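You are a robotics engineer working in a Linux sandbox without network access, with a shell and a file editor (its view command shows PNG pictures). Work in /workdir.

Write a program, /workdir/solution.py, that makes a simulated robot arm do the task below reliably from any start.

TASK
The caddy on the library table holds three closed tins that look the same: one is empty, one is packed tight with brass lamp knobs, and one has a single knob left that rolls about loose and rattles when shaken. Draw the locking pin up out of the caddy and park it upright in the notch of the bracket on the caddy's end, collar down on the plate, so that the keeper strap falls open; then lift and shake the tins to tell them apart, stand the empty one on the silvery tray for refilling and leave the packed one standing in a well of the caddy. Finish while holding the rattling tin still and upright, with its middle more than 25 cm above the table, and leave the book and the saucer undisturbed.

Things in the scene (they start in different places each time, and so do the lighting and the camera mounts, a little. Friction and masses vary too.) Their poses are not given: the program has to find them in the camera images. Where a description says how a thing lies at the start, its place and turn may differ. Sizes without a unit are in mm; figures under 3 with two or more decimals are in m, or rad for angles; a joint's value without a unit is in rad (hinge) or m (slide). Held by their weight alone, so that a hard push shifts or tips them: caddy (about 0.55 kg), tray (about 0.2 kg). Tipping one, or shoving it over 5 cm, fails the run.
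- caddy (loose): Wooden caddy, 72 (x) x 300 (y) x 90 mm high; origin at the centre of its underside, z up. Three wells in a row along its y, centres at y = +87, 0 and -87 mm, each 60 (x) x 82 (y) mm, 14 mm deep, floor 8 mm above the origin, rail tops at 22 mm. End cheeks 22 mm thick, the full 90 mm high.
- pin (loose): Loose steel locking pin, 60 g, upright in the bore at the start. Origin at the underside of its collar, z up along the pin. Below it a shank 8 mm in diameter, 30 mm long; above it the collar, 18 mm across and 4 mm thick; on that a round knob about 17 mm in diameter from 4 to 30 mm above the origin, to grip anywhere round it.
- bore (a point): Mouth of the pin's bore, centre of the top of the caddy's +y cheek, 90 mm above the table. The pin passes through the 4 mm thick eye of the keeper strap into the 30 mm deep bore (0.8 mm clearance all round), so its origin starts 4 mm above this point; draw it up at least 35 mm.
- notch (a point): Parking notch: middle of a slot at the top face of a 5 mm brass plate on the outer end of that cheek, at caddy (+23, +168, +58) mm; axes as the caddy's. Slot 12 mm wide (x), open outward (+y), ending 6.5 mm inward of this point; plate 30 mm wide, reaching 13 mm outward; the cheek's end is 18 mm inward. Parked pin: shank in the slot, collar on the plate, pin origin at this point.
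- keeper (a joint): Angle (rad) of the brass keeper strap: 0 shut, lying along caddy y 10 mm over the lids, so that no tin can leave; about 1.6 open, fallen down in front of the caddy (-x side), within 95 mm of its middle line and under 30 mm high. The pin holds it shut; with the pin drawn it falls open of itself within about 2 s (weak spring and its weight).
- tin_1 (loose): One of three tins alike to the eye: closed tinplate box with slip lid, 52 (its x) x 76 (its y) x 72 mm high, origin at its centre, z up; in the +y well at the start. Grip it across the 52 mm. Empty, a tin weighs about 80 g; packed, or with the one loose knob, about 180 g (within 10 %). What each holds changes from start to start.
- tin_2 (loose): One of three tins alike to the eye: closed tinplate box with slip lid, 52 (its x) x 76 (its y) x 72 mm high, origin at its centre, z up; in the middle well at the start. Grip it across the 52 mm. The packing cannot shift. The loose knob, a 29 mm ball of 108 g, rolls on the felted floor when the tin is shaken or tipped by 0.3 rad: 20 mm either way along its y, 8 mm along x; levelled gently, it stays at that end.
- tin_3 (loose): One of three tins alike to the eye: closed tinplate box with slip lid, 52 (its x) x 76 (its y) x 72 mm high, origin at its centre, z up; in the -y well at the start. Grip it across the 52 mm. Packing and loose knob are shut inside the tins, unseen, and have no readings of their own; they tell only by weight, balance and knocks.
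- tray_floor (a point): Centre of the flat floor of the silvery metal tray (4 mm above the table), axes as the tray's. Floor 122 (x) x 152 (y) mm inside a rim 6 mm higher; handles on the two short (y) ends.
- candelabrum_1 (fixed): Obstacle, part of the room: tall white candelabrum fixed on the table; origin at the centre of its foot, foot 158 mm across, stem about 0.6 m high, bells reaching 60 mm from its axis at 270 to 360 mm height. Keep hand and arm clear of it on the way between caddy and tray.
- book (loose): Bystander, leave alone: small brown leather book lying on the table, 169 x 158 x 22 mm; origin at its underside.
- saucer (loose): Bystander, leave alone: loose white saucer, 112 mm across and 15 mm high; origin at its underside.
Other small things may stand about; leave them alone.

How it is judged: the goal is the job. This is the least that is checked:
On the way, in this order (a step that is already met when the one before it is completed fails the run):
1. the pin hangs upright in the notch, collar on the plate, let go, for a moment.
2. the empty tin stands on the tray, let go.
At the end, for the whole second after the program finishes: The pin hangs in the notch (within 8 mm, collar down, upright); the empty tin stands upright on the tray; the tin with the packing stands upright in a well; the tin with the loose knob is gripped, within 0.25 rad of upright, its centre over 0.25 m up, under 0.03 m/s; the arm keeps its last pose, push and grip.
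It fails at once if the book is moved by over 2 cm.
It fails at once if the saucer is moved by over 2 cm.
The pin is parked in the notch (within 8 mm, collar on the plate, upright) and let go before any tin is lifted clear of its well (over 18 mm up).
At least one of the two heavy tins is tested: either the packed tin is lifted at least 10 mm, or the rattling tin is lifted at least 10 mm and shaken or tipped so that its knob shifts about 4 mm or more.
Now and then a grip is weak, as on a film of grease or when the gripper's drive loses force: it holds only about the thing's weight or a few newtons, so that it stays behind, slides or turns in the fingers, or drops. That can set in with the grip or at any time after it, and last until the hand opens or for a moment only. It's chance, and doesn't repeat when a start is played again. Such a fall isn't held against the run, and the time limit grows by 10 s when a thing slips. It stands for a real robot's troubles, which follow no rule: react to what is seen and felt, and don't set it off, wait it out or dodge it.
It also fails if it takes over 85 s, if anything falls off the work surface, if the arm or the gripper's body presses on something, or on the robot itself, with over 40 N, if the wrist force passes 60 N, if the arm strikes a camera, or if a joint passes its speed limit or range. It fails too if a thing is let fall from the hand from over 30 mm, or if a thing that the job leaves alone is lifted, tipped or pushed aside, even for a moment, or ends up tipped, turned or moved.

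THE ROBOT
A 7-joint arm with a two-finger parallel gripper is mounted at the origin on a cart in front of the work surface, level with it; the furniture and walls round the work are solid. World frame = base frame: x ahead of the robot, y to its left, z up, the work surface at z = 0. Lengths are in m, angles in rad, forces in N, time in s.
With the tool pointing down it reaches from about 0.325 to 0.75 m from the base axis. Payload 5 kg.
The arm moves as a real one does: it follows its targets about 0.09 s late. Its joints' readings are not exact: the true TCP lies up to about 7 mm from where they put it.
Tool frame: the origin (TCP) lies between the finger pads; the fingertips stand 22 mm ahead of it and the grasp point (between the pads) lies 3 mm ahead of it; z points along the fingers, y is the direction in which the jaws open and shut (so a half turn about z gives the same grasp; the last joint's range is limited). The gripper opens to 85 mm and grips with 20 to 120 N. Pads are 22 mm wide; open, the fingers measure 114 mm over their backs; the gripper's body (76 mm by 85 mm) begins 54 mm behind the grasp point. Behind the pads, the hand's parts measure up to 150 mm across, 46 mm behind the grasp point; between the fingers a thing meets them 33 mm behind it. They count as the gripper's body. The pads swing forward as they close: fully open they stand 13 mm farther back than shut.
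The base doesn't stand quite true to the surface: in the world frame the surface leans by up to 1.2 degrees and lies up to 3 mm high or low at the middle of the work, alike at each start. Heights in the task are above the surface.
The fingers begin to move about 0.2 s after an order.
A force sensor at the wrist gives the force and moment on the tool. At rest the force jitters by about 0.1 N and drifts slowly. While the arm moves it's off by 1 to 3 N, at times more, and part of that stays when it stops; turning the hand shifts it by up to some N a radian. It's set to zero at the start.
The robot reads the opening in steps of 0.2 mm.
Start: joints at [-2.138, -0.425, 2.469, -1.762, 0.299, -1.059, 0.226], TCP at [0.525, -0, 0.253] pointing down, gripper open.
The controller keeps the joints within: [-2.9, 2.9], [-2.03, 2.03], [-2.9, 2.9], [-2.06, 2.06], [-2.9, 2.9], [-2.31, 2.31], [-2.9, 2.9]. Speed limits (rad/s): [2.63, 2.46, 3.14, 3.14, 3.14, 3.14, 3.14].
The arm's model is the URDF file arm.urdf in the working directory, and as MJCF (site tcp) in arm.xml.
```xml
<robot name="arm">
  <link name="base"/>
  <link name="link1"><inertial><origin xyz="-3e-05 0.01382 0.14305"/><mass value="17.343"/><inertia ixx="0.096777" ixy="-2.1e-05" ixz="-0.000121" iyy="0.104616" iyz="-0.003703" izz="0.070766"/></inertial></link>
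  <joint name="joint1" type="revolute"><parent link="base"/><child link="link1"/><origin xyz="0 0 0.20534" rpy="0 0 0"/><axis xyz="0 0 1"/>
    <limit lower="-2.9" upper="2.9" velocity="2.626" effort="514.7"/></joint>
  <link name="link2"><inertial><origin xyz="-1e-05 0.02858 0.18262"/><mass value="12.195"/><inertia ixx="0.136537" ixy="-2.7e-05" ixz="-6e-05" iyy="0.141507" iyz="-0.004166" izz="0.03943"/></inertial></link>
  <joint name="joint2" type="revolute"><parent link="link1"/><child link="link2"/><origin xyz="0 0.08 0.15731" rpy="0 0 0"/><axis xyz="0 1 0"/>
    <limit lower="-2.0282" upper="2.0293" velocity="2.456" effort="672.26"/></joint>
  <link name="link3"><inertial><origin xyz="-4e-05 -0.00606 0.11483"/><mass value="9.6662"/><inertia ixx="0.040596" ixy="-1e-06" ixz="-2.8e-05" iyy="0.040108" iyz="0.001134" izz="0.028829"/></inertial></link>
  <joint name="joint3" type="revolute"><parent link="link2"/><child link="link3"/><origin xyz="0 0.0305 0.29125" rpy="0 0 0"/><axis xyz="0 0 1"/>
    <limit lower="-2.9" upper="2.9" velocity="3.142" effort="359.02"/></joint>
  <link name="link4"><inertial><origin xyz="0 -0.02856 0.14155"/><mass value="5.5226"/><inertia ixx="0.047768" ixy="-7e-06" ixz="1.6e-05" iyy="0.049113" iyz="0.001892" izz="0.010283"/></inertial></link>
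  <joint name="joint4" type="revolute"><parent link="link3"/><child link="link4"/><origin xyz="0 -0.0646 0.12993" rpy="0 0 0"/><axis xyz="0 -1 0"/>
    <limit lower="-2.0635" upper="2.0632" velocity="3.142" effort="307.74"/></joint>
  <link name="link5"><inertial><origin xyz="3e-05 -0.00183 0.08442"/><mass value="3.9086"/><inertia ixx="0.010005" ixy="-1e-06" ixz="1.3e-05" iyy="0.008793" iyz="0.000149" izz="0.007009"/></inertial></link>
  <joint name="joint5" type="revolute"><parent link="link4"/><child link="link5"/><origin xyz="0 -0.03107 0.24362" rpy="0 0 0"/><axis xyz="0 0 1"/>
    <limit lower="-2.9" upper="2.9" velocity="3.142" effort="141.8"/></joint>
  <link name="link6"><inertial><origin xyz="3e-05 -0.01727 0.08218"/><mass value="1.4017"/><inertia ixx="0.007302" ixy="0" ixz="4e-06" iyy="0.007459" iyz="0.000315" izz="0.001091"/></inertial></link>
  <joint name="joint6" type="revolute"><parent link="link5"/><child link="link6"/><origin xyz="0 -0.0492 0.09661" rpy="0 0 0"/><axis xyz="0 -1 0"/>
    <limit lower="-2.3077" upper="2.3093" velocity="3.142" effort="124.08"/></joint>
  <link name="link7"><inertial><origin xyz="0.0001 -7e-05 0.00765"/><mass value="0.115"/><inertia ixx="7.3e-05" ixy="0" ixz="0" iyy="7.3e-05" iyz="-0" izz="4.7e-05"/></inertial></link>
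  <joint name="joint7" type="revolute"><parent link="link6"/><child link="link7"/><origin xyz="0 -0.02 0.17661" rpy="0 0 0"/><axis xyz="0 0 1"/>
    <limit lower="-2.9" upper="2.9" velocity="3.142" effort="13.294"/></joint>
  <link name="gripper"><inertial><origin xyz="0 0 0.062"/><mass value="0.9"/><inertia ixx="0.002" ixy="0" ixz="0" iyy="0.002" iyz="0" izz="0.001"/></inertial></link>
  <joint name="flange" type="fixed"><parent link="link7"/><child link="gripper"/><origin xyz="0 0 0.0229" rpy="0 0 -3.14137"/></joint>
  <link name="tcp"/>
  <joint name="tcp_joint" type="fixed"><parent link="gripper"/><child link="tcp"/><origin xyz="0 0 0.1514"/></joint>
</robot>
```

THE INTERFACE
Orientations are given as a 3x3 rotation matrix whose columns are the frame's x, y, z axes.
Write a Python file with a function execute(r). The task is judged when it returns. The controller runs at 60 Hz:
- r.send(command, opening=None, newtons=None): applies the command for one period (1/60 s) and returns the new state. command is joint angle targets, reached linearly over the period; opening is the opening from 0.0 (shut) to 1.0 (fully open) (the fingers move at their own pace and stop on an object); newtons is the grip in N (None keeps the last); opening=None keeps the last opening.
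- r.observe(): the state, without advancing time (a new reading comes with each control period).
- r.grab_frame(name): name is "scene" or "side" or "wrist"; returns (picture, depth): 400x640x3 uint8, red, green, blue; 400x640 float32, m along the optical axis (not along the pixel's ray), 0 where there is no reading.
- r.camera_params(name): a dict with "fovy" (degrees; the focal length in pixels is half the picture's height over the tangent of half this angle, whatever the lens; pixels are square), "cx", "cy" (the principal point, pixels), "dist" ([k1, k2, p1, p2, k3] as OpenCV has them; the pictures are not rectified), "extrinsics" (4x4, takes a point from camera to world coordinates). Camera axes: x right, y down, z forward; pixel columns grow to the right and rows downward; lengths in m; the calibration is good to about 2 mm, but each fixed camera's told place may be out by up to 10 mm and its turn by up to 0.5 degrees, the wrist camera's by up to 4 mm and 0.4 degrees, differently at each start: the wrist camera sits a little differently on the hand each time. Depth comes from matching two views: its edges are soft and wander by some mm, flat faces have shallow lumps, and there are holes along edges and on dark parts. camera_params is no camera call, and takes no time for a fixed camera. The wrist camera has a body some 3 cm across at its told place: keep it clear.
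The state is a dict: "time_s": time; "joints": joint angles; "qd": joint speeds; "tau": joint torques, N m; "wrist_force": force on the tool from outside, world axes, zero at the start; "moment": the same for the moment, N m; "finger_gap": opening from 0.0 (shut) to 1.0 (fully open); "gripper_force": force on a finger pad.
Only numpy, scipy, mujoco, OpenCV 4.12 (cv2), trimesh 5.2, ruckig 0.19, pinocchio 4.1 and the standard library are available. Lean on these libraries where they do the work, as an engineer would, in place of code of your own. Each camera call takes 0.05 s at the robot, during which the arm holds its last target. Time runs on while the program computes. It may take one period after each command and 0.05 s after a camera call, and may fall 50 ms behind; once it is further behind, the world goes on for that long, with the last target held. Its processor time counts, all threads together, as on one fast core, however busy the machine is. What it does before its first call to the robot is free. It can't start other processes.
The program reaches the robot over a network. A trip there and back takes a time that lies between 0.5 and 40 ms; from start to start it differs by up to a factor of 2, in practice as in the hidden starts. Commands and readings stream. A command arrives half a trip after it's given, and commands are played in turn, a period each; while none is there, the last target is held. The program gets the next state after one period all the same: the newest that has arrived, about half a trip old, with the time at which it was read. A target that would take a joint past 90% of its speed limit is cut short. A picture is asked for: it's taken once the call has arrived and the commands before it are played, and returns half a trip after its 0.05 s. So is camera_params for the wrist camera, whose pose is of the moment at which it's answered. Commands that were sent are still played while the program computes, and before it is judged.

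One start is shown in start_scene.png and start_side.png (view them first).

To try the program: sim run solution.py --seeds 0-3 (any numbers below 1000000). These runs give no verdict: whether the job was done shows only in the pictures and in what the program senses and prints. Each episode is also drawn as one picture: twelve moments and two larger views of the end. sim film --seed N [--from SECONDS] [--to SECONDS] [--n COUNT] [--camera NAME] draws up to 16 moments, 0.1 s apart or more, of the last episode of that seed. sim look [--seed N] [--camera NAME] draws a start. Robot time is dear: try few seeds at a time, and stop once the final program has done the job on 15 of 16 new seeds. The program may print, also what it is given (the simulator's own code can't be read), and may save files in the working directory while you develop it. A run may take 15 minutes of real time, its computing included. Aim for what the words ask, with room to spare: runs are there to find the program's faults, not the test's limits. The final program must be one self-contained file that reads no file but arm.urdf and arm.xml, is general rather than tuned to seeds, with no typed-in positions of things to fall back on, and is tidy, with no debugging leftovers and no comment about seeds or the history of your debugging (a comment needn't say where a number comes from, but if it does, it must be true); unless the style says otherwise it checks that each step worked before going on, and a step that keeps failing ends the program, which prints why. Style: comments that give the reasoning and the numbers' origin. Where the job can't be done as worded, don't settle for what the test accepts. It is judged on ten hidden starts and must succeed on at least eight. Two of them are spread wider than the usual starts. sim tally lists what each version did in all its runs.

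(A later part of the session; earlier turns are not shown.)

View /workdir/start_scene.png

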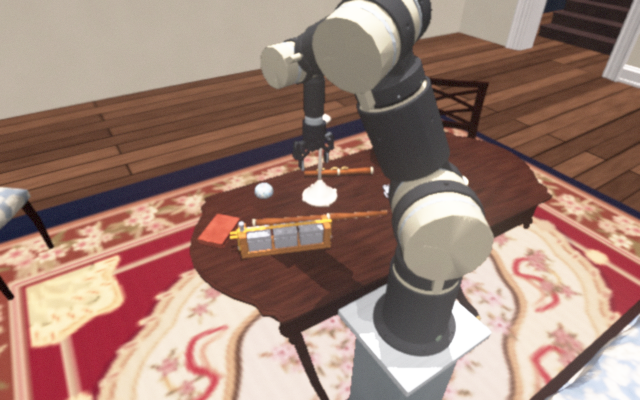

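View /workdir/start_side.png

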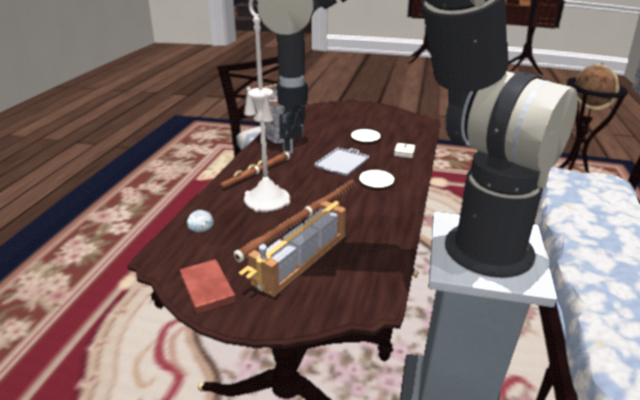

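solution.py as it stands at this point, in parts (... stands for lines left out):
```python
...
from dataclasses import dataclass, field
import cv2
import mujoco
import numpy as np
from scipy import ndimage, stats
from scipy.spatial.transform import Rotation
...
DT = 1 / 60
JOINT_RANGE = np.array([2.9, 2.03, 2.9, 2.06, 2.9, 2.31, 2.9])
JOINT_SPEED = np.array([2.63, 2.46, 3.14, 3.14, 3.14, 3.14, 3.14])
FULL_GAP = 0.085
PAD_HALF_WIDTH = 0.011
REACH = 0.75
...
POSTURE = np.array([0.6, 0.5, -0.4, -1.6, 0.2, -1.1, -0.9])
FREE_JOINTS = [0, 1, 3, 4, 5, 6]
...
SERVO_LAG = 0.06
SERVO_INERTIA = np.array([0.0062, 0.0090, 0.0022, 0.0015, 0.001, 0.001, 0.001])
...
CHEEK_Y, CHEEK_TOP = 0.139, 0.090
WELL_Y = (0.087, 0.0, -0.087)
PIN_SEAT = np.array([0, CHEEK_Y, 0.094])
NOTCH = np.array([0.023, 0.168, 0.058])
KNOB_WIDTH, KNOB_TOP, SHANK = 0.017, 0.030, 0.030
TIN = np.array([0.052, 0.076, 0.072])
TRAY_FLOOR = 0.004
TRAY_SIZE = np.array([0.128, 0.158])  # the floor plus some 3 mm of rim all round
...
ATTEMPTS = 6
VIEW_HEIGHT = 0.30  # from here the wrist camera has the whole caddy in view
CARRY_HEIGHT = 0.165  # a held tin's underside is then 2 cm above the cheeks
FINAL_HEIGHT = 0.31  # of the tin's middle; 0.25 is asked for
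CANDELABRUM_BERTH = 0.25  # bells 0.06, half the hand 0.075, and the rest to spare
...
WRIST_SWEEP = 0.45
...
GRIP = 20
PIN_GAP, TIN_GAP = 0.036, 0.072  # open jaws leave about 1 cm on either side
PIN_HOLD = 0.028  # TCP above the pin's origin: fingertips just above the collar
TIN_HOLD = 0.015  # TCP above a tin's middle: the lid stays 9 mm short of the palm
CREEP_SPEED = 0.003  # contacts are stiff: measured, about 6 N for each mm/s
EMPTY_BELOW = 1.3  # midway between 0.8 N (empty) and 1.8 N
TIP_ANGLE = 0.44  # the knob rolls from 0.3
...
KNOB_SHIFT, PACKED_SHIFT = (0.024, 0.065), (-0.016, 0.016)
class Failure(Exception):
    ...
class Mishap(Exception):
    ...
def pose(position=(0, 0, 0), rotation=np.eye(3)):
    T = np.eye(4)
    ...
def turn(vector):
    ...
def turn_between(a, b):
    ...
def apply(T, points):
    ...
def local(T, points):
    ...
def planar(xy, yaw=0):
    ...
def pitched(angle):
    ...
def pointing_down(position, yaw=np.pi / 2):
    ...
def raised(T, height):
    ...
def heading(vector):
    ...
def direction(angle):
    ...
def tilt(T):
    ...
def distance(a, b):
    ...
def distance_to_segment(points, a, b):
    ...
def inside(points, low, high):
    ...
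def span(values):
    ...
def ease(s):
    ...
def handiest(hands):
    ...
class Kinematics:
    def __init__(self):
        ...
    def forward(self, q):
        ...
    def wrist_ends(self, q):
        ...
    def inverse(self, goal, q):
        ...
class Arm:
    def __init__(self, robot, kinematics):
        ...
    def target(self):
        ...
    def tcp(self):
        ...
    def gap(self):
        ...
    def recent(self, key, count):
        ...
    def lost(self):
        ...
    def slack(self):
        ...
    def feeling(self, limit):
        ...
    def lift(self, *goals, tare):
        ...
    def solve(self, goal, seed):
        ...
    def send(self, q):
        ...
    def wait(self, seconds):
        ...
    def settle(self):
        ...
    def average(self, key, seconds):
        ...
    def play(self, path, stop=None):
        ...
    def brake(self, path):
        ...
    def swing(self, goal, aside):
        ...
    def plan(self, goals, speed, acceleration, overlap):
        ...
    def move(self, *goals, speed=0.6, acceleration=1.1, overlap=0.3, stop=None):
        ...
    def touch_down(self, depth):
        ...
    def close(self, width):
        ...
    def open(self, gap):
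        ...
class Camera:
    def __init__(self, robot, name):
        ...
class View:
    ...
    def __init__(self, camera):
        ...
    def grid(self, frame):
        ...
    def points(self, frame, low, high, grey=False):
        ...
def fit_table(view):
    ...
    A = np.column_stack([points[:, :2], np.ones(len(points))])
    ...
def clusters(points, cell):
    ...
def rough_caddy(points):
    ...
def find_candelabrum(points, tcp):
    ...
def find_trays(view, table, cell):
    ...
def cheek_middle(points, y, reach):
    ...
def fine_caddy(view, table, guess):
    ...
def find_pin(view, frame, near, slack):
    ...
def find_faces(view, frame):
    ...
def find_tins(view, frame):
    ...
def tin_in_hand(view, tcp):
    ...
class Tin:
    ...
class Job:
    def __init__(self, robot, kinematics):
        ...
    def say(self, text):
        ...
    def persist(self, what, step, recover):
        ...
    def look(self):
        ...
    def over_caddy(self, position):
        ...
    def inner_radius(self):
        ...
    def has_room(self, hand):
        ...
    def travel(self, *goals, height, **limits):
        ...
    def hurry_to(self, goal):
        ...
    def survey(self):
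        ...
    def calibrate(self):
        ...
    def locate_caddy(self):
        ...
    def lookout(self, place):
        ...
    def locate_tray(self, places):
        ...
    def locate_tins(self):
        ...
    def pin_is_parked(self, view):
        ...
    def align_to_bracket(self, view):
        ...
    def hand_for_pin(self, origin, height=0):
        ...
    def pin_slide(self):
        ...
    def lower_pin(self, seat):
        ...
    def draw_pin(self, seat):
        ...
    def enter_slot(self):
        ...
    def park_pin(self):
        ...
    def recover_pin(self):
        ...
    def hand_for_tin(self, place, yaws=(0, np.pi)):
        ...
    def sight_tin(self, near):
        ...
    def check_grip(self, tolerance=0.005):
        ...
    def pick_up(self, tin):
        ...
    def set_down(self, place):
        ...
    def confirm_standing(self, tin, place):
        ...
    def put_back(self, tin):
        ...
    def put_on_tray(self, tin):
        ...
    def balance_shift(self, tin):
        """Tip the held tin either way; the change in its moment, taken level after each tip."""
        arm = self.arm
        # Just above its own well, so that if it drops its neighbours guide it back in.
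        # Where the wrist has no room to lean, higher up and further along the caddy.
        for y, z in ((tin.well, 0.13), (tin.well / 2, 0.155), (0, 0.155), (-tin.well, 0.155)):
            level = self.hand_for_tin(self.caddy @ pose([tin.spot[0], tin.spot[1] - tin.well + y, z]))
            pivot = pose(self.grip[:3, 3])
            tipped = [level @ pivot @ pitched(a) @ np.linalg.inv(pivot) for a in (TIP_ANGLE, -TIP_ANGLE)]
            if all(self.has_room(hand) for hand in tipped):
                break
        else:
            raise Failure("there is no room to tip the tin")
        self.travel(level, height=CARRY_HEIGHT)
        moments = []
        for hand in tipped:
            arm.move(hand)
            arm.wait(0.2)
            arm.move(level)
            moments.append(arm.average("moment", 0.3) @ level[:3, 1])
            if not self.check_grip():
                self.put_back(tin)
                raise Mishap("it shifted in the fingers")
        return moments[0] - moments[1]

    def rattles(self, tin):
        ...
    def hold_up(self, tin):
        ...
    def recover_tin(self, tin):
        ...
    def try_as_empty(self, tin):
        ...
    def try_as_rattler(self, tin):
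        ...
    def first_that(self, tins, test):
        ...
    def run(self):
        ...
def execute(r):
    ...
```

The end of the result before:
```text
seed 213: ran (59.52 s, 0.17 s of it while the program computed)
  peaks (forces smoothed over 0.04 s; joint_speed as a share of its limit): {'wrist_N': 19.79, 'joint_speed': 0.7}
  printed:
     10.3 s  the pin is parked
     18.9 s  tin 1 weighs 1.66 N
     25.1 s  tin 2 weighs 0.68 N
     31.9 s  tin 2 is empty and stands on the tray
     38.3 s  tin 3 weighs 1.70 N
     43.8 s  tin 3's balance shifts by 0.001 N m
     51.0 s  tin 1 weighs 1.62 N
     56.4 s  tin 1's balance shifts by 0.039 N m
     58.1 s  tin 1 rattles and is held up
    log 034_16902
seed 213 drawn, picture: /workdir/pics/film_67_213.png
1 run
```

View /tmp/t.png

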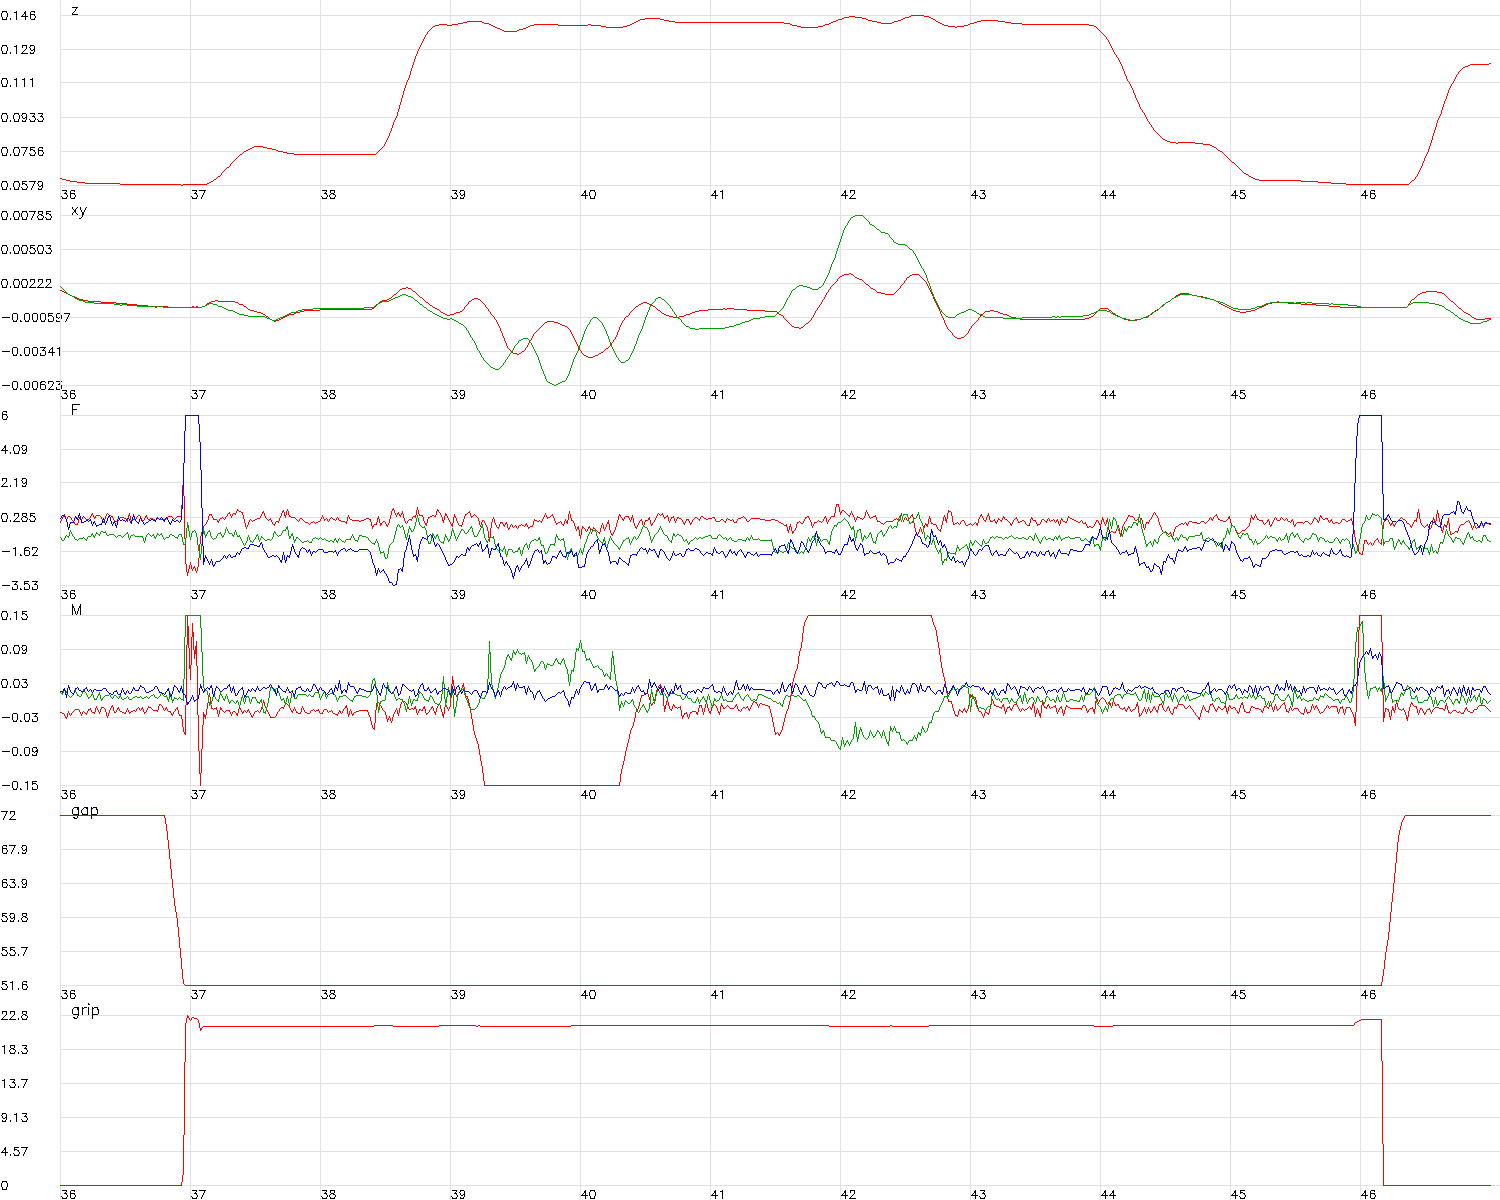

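```bash
cd /workdir; python - <<'E'
s=open('solution.py').read()
a='''        # Just above its own well, so that if it drops its neighbours guide it back in.
'''
assert a in s
s=s.replace(a,'''        # Above its own well and 1 cm clear of the cheeks, so that if it drops it falls back in.
''').replace("(tin.well, 0.13), (tin.well / 2, 0.155), (0, 0.155), (-tin.well, 0.155)","(tin.well, 0.136), (tin.well / 2, 0.16), (0, 0.16), (-tin.well, 0.16)")
open('solution.py','w').write(s)
E
sim run solution.py --seeds 300-307 | grep -vE "printed|drawn"
```

```text
seed 300: ran (53.08 s)
  peaks (forces smoothed over 0.04 s; joint_speed as a share of its limit): {'wrist_N': 20.9, 'joint_speed': 0.7}
     10.1 s  the pin is parked
     19.2 s  tin 1 weighs 1.62 N
     25.5 s  tin 2 weighs 1.72 N
     31.6 s  tin 3 weighs 0.79 N
     38.2 s  tin 3 is empty and stands on the tray
     44.7 s  tin 2 weighs 1.90 N
     50.0 s  tin 2's balance shifts by 0.042 N m
     51.7 s  tin 2 rattles and is held up
seed 301: ran (52.73 s)
  peaks (forces smoothed over 0.04 s; joint_speed as a share of its limit): {'wrist_N': 16.44, 'joint_speed': 0.7}
     10.1 s  the pin is parked
     19.1 s  tin 1 weighs 1.57 N
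     25.5 s  tin 2 weighs 1.60 N
     31.8 s  tin 3 weighs 0.83 N
     38.2 s  tin 3 is empty and stands on the tray
     44.3 s  tin 2 weighs 1.98 N
     49.7 s  tin 2's balance shifts by 0.038 N m
     51.4 s  tin 2 rattles and is held up
seed 302: ran (78.22 s)
  peaks (forces smoothed over 0.04 s; joint_speed as a share of its limit): {'wrist_N': 19.18, 'joint_speed': 0.7}
      8.3 s  pin: it is not coming with the hand
     15.2 s  the pin is parked
     27.7 s  tin 1: it is not coming with the hand
     31.5 s  tin 1 weighs 1.80 N
     37.5 s  tin 2 weighs 1.62 N
     43.9 s  tin 3 weighs 1.02 N
     50.6 s  tin 3 is empty and stands on the tray
     57.1 s  tin 2 weighs 1.71 N
     62.5 s  tin 2's balance shifts by -0.002 N m
     69.8 s  tin 1 weighs 1.64 N
     75.2 s  tin 1's balance shifts by 0.039 N m
     76.9 s  tin 1 rattles and is held up
seed 303: ran (53.57 s)
  peaks (forces smoothed over 0.04 s; joint_speed as a share of its limit): {'wrist_N': 19.11, 'joint_speed': 0.69}
     10.1 s  the pin is parked
     18.9 s  tin 1 weighs 0.86 N
     25.7 s  tin 1 is empty and stands on the tray
     31.9 s  tin 3 weighs 1.67 N
     37.4 s  tin 3's balance shifts by -0.001 N m
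     45.1 s  tin 2 weighs 1.69 N
     50.5 s  tin 2's balance shifts by 0.031 N m
     52.2 s  tin 2 rattles and is held up
seed 304: ran (53.02 s)
  peaks (forces smoothed over 0.04 s; joint_speed as a share of its limit): {'wrist_N': 14.98, 'joint_speed': 0.7}
     10.3 s  the pin is parked
     18.9 s  tin 1 weighs 0.80 N
     25.7 s  tin 1 is empty and stands on the tray
     32.0 s  tin 3 weighs 1.84 N
     37.4 s  tin 3's balance shifts by 0.001 N m
     44.6 s  tin 2 weighs 1.70 N
     50.0 s  tin 2's balance shifts by 0.041 N m
     51.7 s  tin 2 rattles and is held up
seed 305: ran (53.07 s)
  peaks (forces smoothed over 0.04 s; joint_speed as a share of its limit): {'wrist_N': 21.78, 'joint_speed': 0.7}
     10.3 s  the pin is parked
     19.0 s  tin 1 weighs 0.88 N
     25.6 s  tin 1 is empty and stands on the tray
     31.7 s  tin 3 weighs 1.97 N
     37.2 s  tin 3's balance shifts by -0.003 N m
     44.7 s  tin 2 weighs 1.86 N
     50.0 s  tin 2's balance shifts by 0.046 N m
     51.7 s  tin 2 rattles and is held up
seed 306: ran (53.19 s)
  peaks (forces smoothed over 0.04 s; joint_speed as a share of its limit): {'wrist_N': 21.25, 'joint_speed': 0.7}
     10.0 s  the pin is parked
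     19.0 s  tin 1 weighs 2.00 N
     25.3 s  tin 2 weighs 1.85 N
     31.9 s  tin 3 weighs 0.83 N
     38.4 s  tin 3 is empty and stands on the tray
     44.6 s  tin 2 weighs 1.69 N
     50.1 s  tin 2's balance shifts by 0.040 N m
     51.8 s  tin 2 rattles and is held up
seed 307: ran (63.95 s)
  peaks (forces smoothed over 0.04 s; joint_speed as a share of its limit): {'wrist_N': 20.61, 'joint_speed': 0.69}
      9.8 s  the pin is parked
     18.6 s  tin 1 weighs 1.67 N
     24.8 s  tin 2 weighs 1.56 N
     31.0 s  tin 3 weighs 0.83 N
     36.9 s  tin 3 is empty and stands on the tray
     42.6 s  tin 2 weighs 1.74 N
     48.0 s  tin 2's balance shifts by -0.004 N m
     55.6 s  tin 1 weighs 1.84 N
     60.9 s  tin 1's balance shifts by 0.034 N m
     62.6 s  tin 1 rattles and is held up
8 run
```

```bash
cd /workdir; sim run solution.py --seeds 308-315 | grep -vE "printed|drawn"; python - <<'E'
import cv2,numpy as np,glob
ims=[]
for s in range(300,316):
    im=cv2.imread(sorted(glob.glob(f'pics/film_*_{s}.png'))[-1]);a=im[675:,660:1100].copy();cv2.putText(a,str(s),(10,30),0,1,(0,255,255),2);ims.append(a)
cv2.imwrite('/tmp/e0.png',np.vstack([np.hstack(ims[i:i+4]) for i in range(0,16,4)]))
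E
sim tally solution.py | tail -20; grep -n -i "seed\|debug" solution.py
```

View /tmp/e0.png

```text
seed 308: ran (60.46 s)
  peaks (forces smoothed over 0.04 s; joint_speed as a share of its limit): {'wrist_N': 14.86, 'joint_speed': 0.7}
     10.1 s  the pin is parked
     22.7 s  tin 1: it is not coming with the hand
     26.1 s  tin 1 weighs 1.64 N
     32.2 s  tin 2 weighs 1.85 N
     38.6 s  tin 3 weighs 1.01 N
     45.4 s  tin 3 is empty and stands on the tray
     52.0 s  tin 2 weighs 1.70 N
     57.4 s  tin 2's balance shifts by 0.044 N m
     59.1 s  tin 2 rattles and is held up
seed 309: ran (37.96 s)
  peaks (forces smoothed over 0.04 s; joint_speed as a share of its limit): {'wrist_N': 19.86, 'joint_speed': 0.69}
      9.8 s  the pin is parked
     17.5 s  tin 1 weighs 0.79 N
     23.7 s  tin 1 is empty and stands on the tray
     29.4 s  tin 3 weighs 1.86 N
     34.9 s  tin 3's balance shifts by 0.043 N m
     36.6 s  tin 3 rattles and is held up
seed 310: ran (46.89 s)
  peaks (forces smoothed over 0.04 s; joint_speed as a share of its limit): {'wrist_N': 14.26, 'joint_speed': 0.7}
     10.3 s  the pin is parked
     19.3 s  tin 1 weighs 1.77 N
     25.7 s  tin 2 weighs 1.01 N
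     32.3 s  tin 2 is empty and stands on the tray
     38.4 s  tin 3 weighs 1.57 N
     43.8 s  tin 3's balance shifts by 0.036 N m
     45.5 s  tin 3 rattles and is held up
seed 311: ran (46.04 s)
  peaks (forces smoothed over 0.04 s; joint_speed as a share of its limit): {'wrist_N': 20.05, 'joint_speed': 0.7}
     10.3 s  the pin is parked
     18.5 s  tin 1 weighs 1.89 N
     25.0 s  tin 2 weighs 0.85 N
     31.6 s  tin 2 is empty and stands on the tray
     37.4 s  tin 3 weighs 1.85 N
     43.0 s  tin 3's balance shifts by 0.036 N m
     44.7 s  tin 3 rattles and is held up
seed 312: ran (40.49 s)
  peaks (forces smoothed over 0.04 s; joint_speed as a share of its limit): {'wrist_N': 15.0, 'joint_speed': 0.7}
     10.2 s  the pin is parked
     18.9 s  tin 1 weighs 0.79 N
     25.8 s  tin 1 is empty and stands on the tray
     32.0 s  tin 3 weighs 1.74 N
     37.4 s  tin 3's balance shifts by 0.037 N m
     39.1 s  tin 3 rattles and is held up
seed 313: ran (49.19 s)
  peaks (forces smoothed over 0.04 s; joint_speed as a share of its limit): {'wrist_N': 19.79, 'joint_speed': 0.69}
      8.1 s  pin: it is not coming with the hand
     11.4 s  pin: it left the fingers
     18.9 s  the pin is parked
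     27.7 s  tin 1 weighs 0.86 N
     34.5 s  tin 1 is empty and stands on the tray
     40.6 s  tin 3 weighs 1.79 N
     46.1 s  tin 3's balance shifts by 0.031 N m
     47.8 s  tin 3 rattles and is held up
seed 314: ran (77.33 s)
  peaks (forces smoothed over 0.04 s; joint_speed as a share of its limit): {'wrist_N': 17.03, 'joint_speed': 0.69}
      9.1 s  pin: it is not coming with the hand
     15.8 s  the pin is parked
     24.4 s  tin 1 weighs 1.81 N
     30.8 s  tin 2 weighs 1.98 N
     37.2 s  tin 3 weighs 0.86 N
     43.3 s  tin 3 is empty and stands on the tray
     49.1 s  tin 2 weighs 1.66 N
     54.5 s  tin 2's balance shifts by 0.005 N m
     65.6 s  tin 1: it is not coming with the hand
     69.0 s  tin 1 weighs 1.57 N
     74.3 s  tin 1's balance shifts by 0.037 N m
     76.0 s  tin 1 rattles and is held up
seed 315: ran (71.23 s)
  peaks (forces smoothed over 0.04 s; joint_speed as a share of its limit): {'wrist_N': 19.85, 'joint_speed': 0.7}
     10.0 s  the pin is parked
     20.9 s  tin 1: it is not coming with the hand
     24.6 s  tin 1 weighs 1.97 N
     30.9 s  tin 2 weighs 1.77 N
     37.4 s  tin 3 weighs 0.82 N
     43.7 s  tin 3 is empty and stands on the tray
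     50.0 s  tin 2 weighs 1.72 N
     55.5 s  tin 2's balance shifts by -0.002 N m
     62.9 s  tin 1 weighs 1.77 N
     68.2 s  tin 1's balance shifts by 0.041 N m
     69.9 s  tin 1 rattles and is held up
8 run
versions 1-2: 4 runs
version 3, dev/logged.py: 4 runs, on seeds 0-3; peak wrist force 25 N, highest fall 0 mm, largest shift of a thing to be left alone 0 mm
version 4, dev/logged.py: 4 runs, on seeds 0-3; peak wrist force 53 N, highest fall 29 mm, largest shift of a thing to be left alone 723 mm
version 5, dev/logged.py: 4 runs, on seeds 0-3; peak wrist force 61 N, highest fall 1 mm, largest shift of a thing to be left alone 771 mm
version 6, dev/logged.py: 14 runs, on seeds 0-13; peak wrist force 22 N, highest fall 2 mm, largest shift of a thing to be left alone 772 mm
version 7, dev/injected.py: 4 runs, on seeds 5-8; peak wrist force 19 N, highest fall 96 mm, largest shift of a thing to be left alone 753 mm
version 8, dev/injected.py: 4 runs, on seeds 4-7; peak wrist force 19 N, highest fall 65 mm, largest shift of a thing to be left alone 605 mm
version 9, solution.py: 8 runs, on seeds 100-107; peak wrist force 22 N, highest fall 1 mm, largest shift of a thing to be left alone 703 mm
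version 10, dev/trayprobe.py: 2 runs, on seeds 100,103; peak wrist force 2 N, highest fall 0 mm, largest shift of a thing to be left alone 0 mm
version 11, dev/trayprobe.py: 2 runs, on seeds 100,103; peak wrist force 2 N, highest fall 0 mm, largest shift of a thing to be left alone 0 mm
version 12, solution.py: 16 runs, on seeds 200-215; peak wrist force 32 N, highest fall 1 mm, largest shift of a thing to be left alone 723 mm
version 13, dev/logged.py: 1 runs, on seeds 213; peak wrist force 20 N, highest fall 1 mm, largest shift of a thing to be left alone 723 mm
version 14, solution.py as it stands: 16 runs, on seeds 300-315; peak wrist force 22 N, highest fall 3 mm, largest shift of a thing to be left alone 799 mm
32:# other entries only seed the inverse kinematics.
247:    def solve(self, goal, seed):
248:        q = self.kin.inverse(goal, seed)
```

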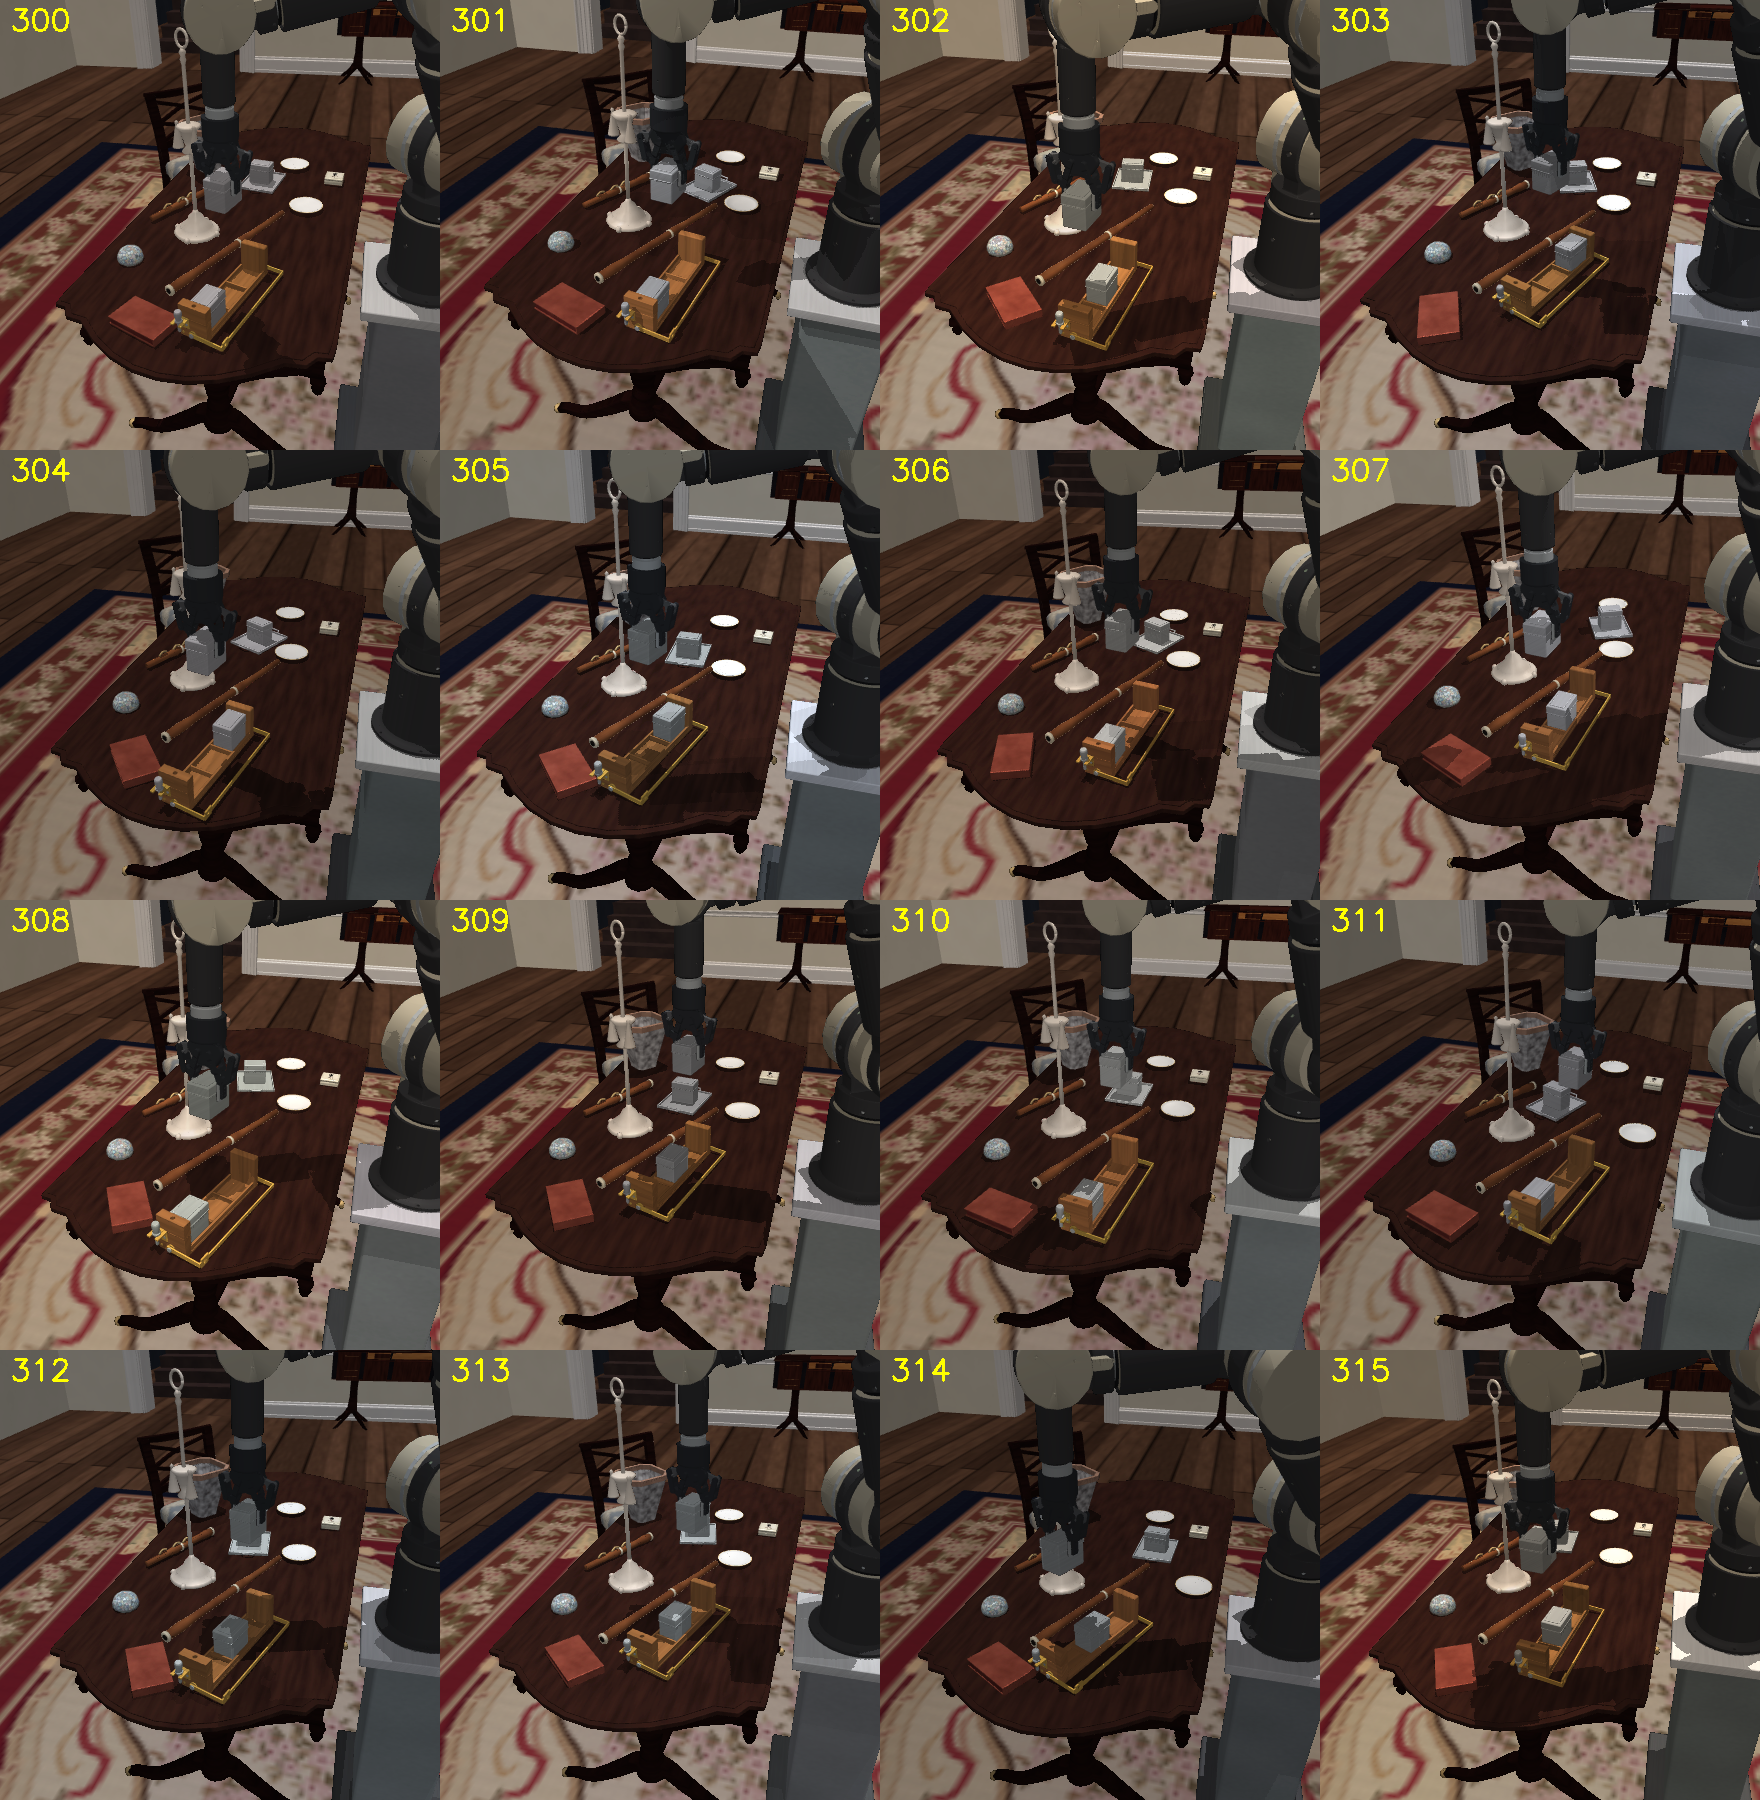

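```bash
cd /workdir; for s in 300 301 302 303 304 305 306 307 308 309 310 311 312 313 314 315; do sim film --seed $s --n 2 --camera side; done > /tmp/f.txt; head -3 /tmp/f.txt; python - <<'E'
import cv2,numpy as np
fs=[l.split()[-1] for l in open('/tmp/f.txt')];im=cv2.imread(fs[0]);print(im.shape)
out=[]
for f in fs:
    im=cv2.imread(f);H,W=im.shape[:2]
    w=int(round(H*4/3)) if W>=2*H*4/3-2 else W//2
    a,b=im[:,:w],im[:,w:2*w];d=np.abs(a.astype(int)-b).max(2)>30
    o=a.copy();o[d]=(o[d]*.35+np.array([0,165,0])).astype(np.uint8);out.append(cv2.resize(o,(480,360)))
cv2.imwrite('/tmp/e0.png',np.vstack([np.hstack(out[i:i+4]) for i in range(0,16,4)]))
E
```

View /tmp/e0.png

```text
picture: /workdir/pics/part_3_300.png
picture: /workdir/pics/part_4_301.png
picture: /workdir/pics/part_5_302.png
(450, 1200, 3)
```

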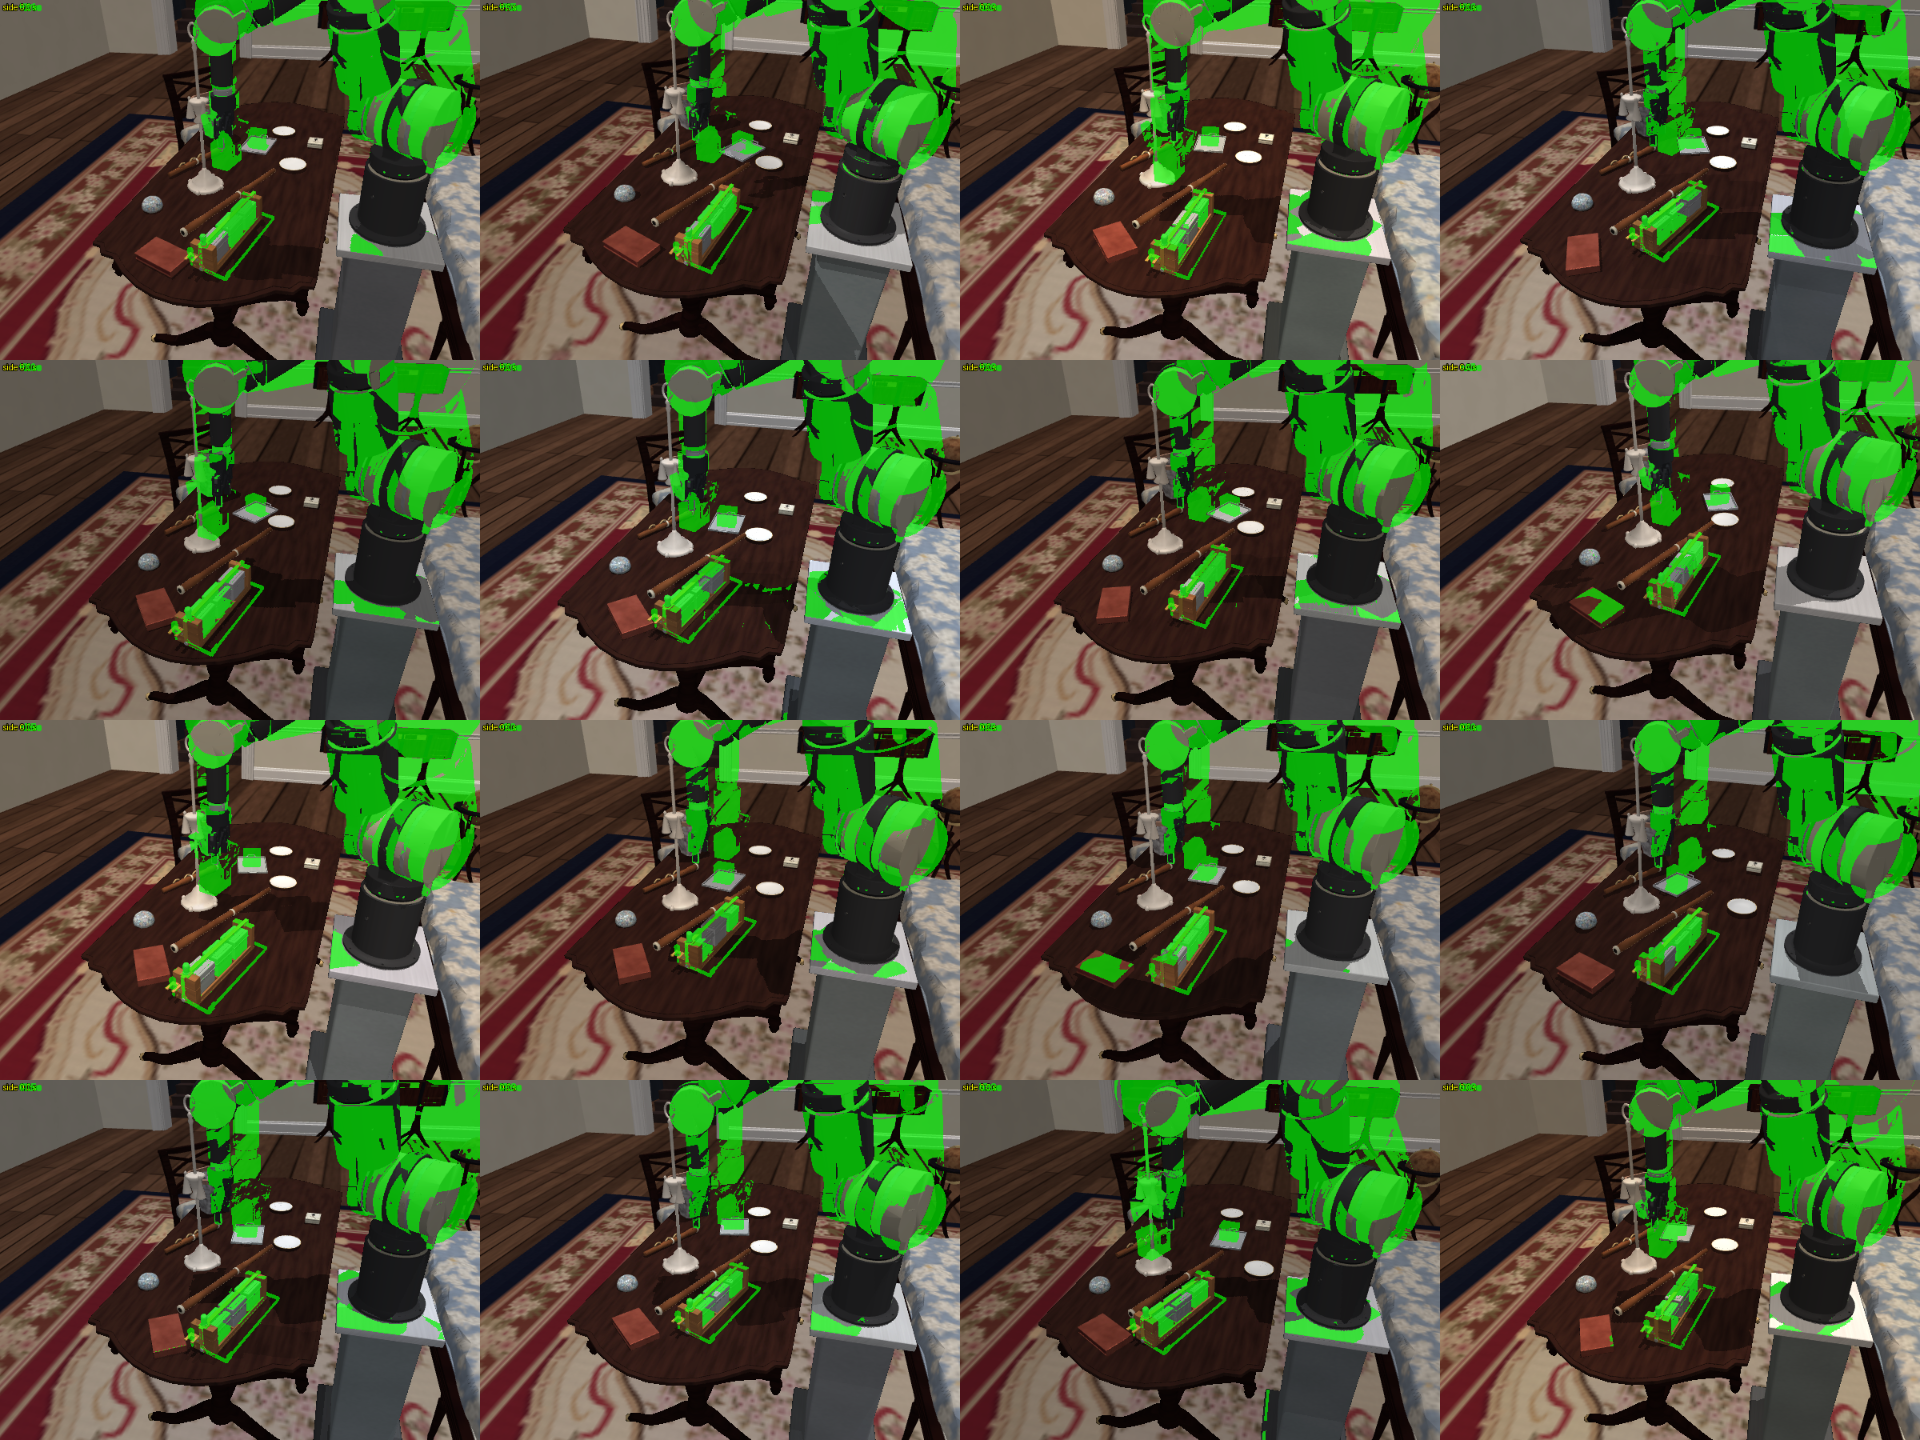

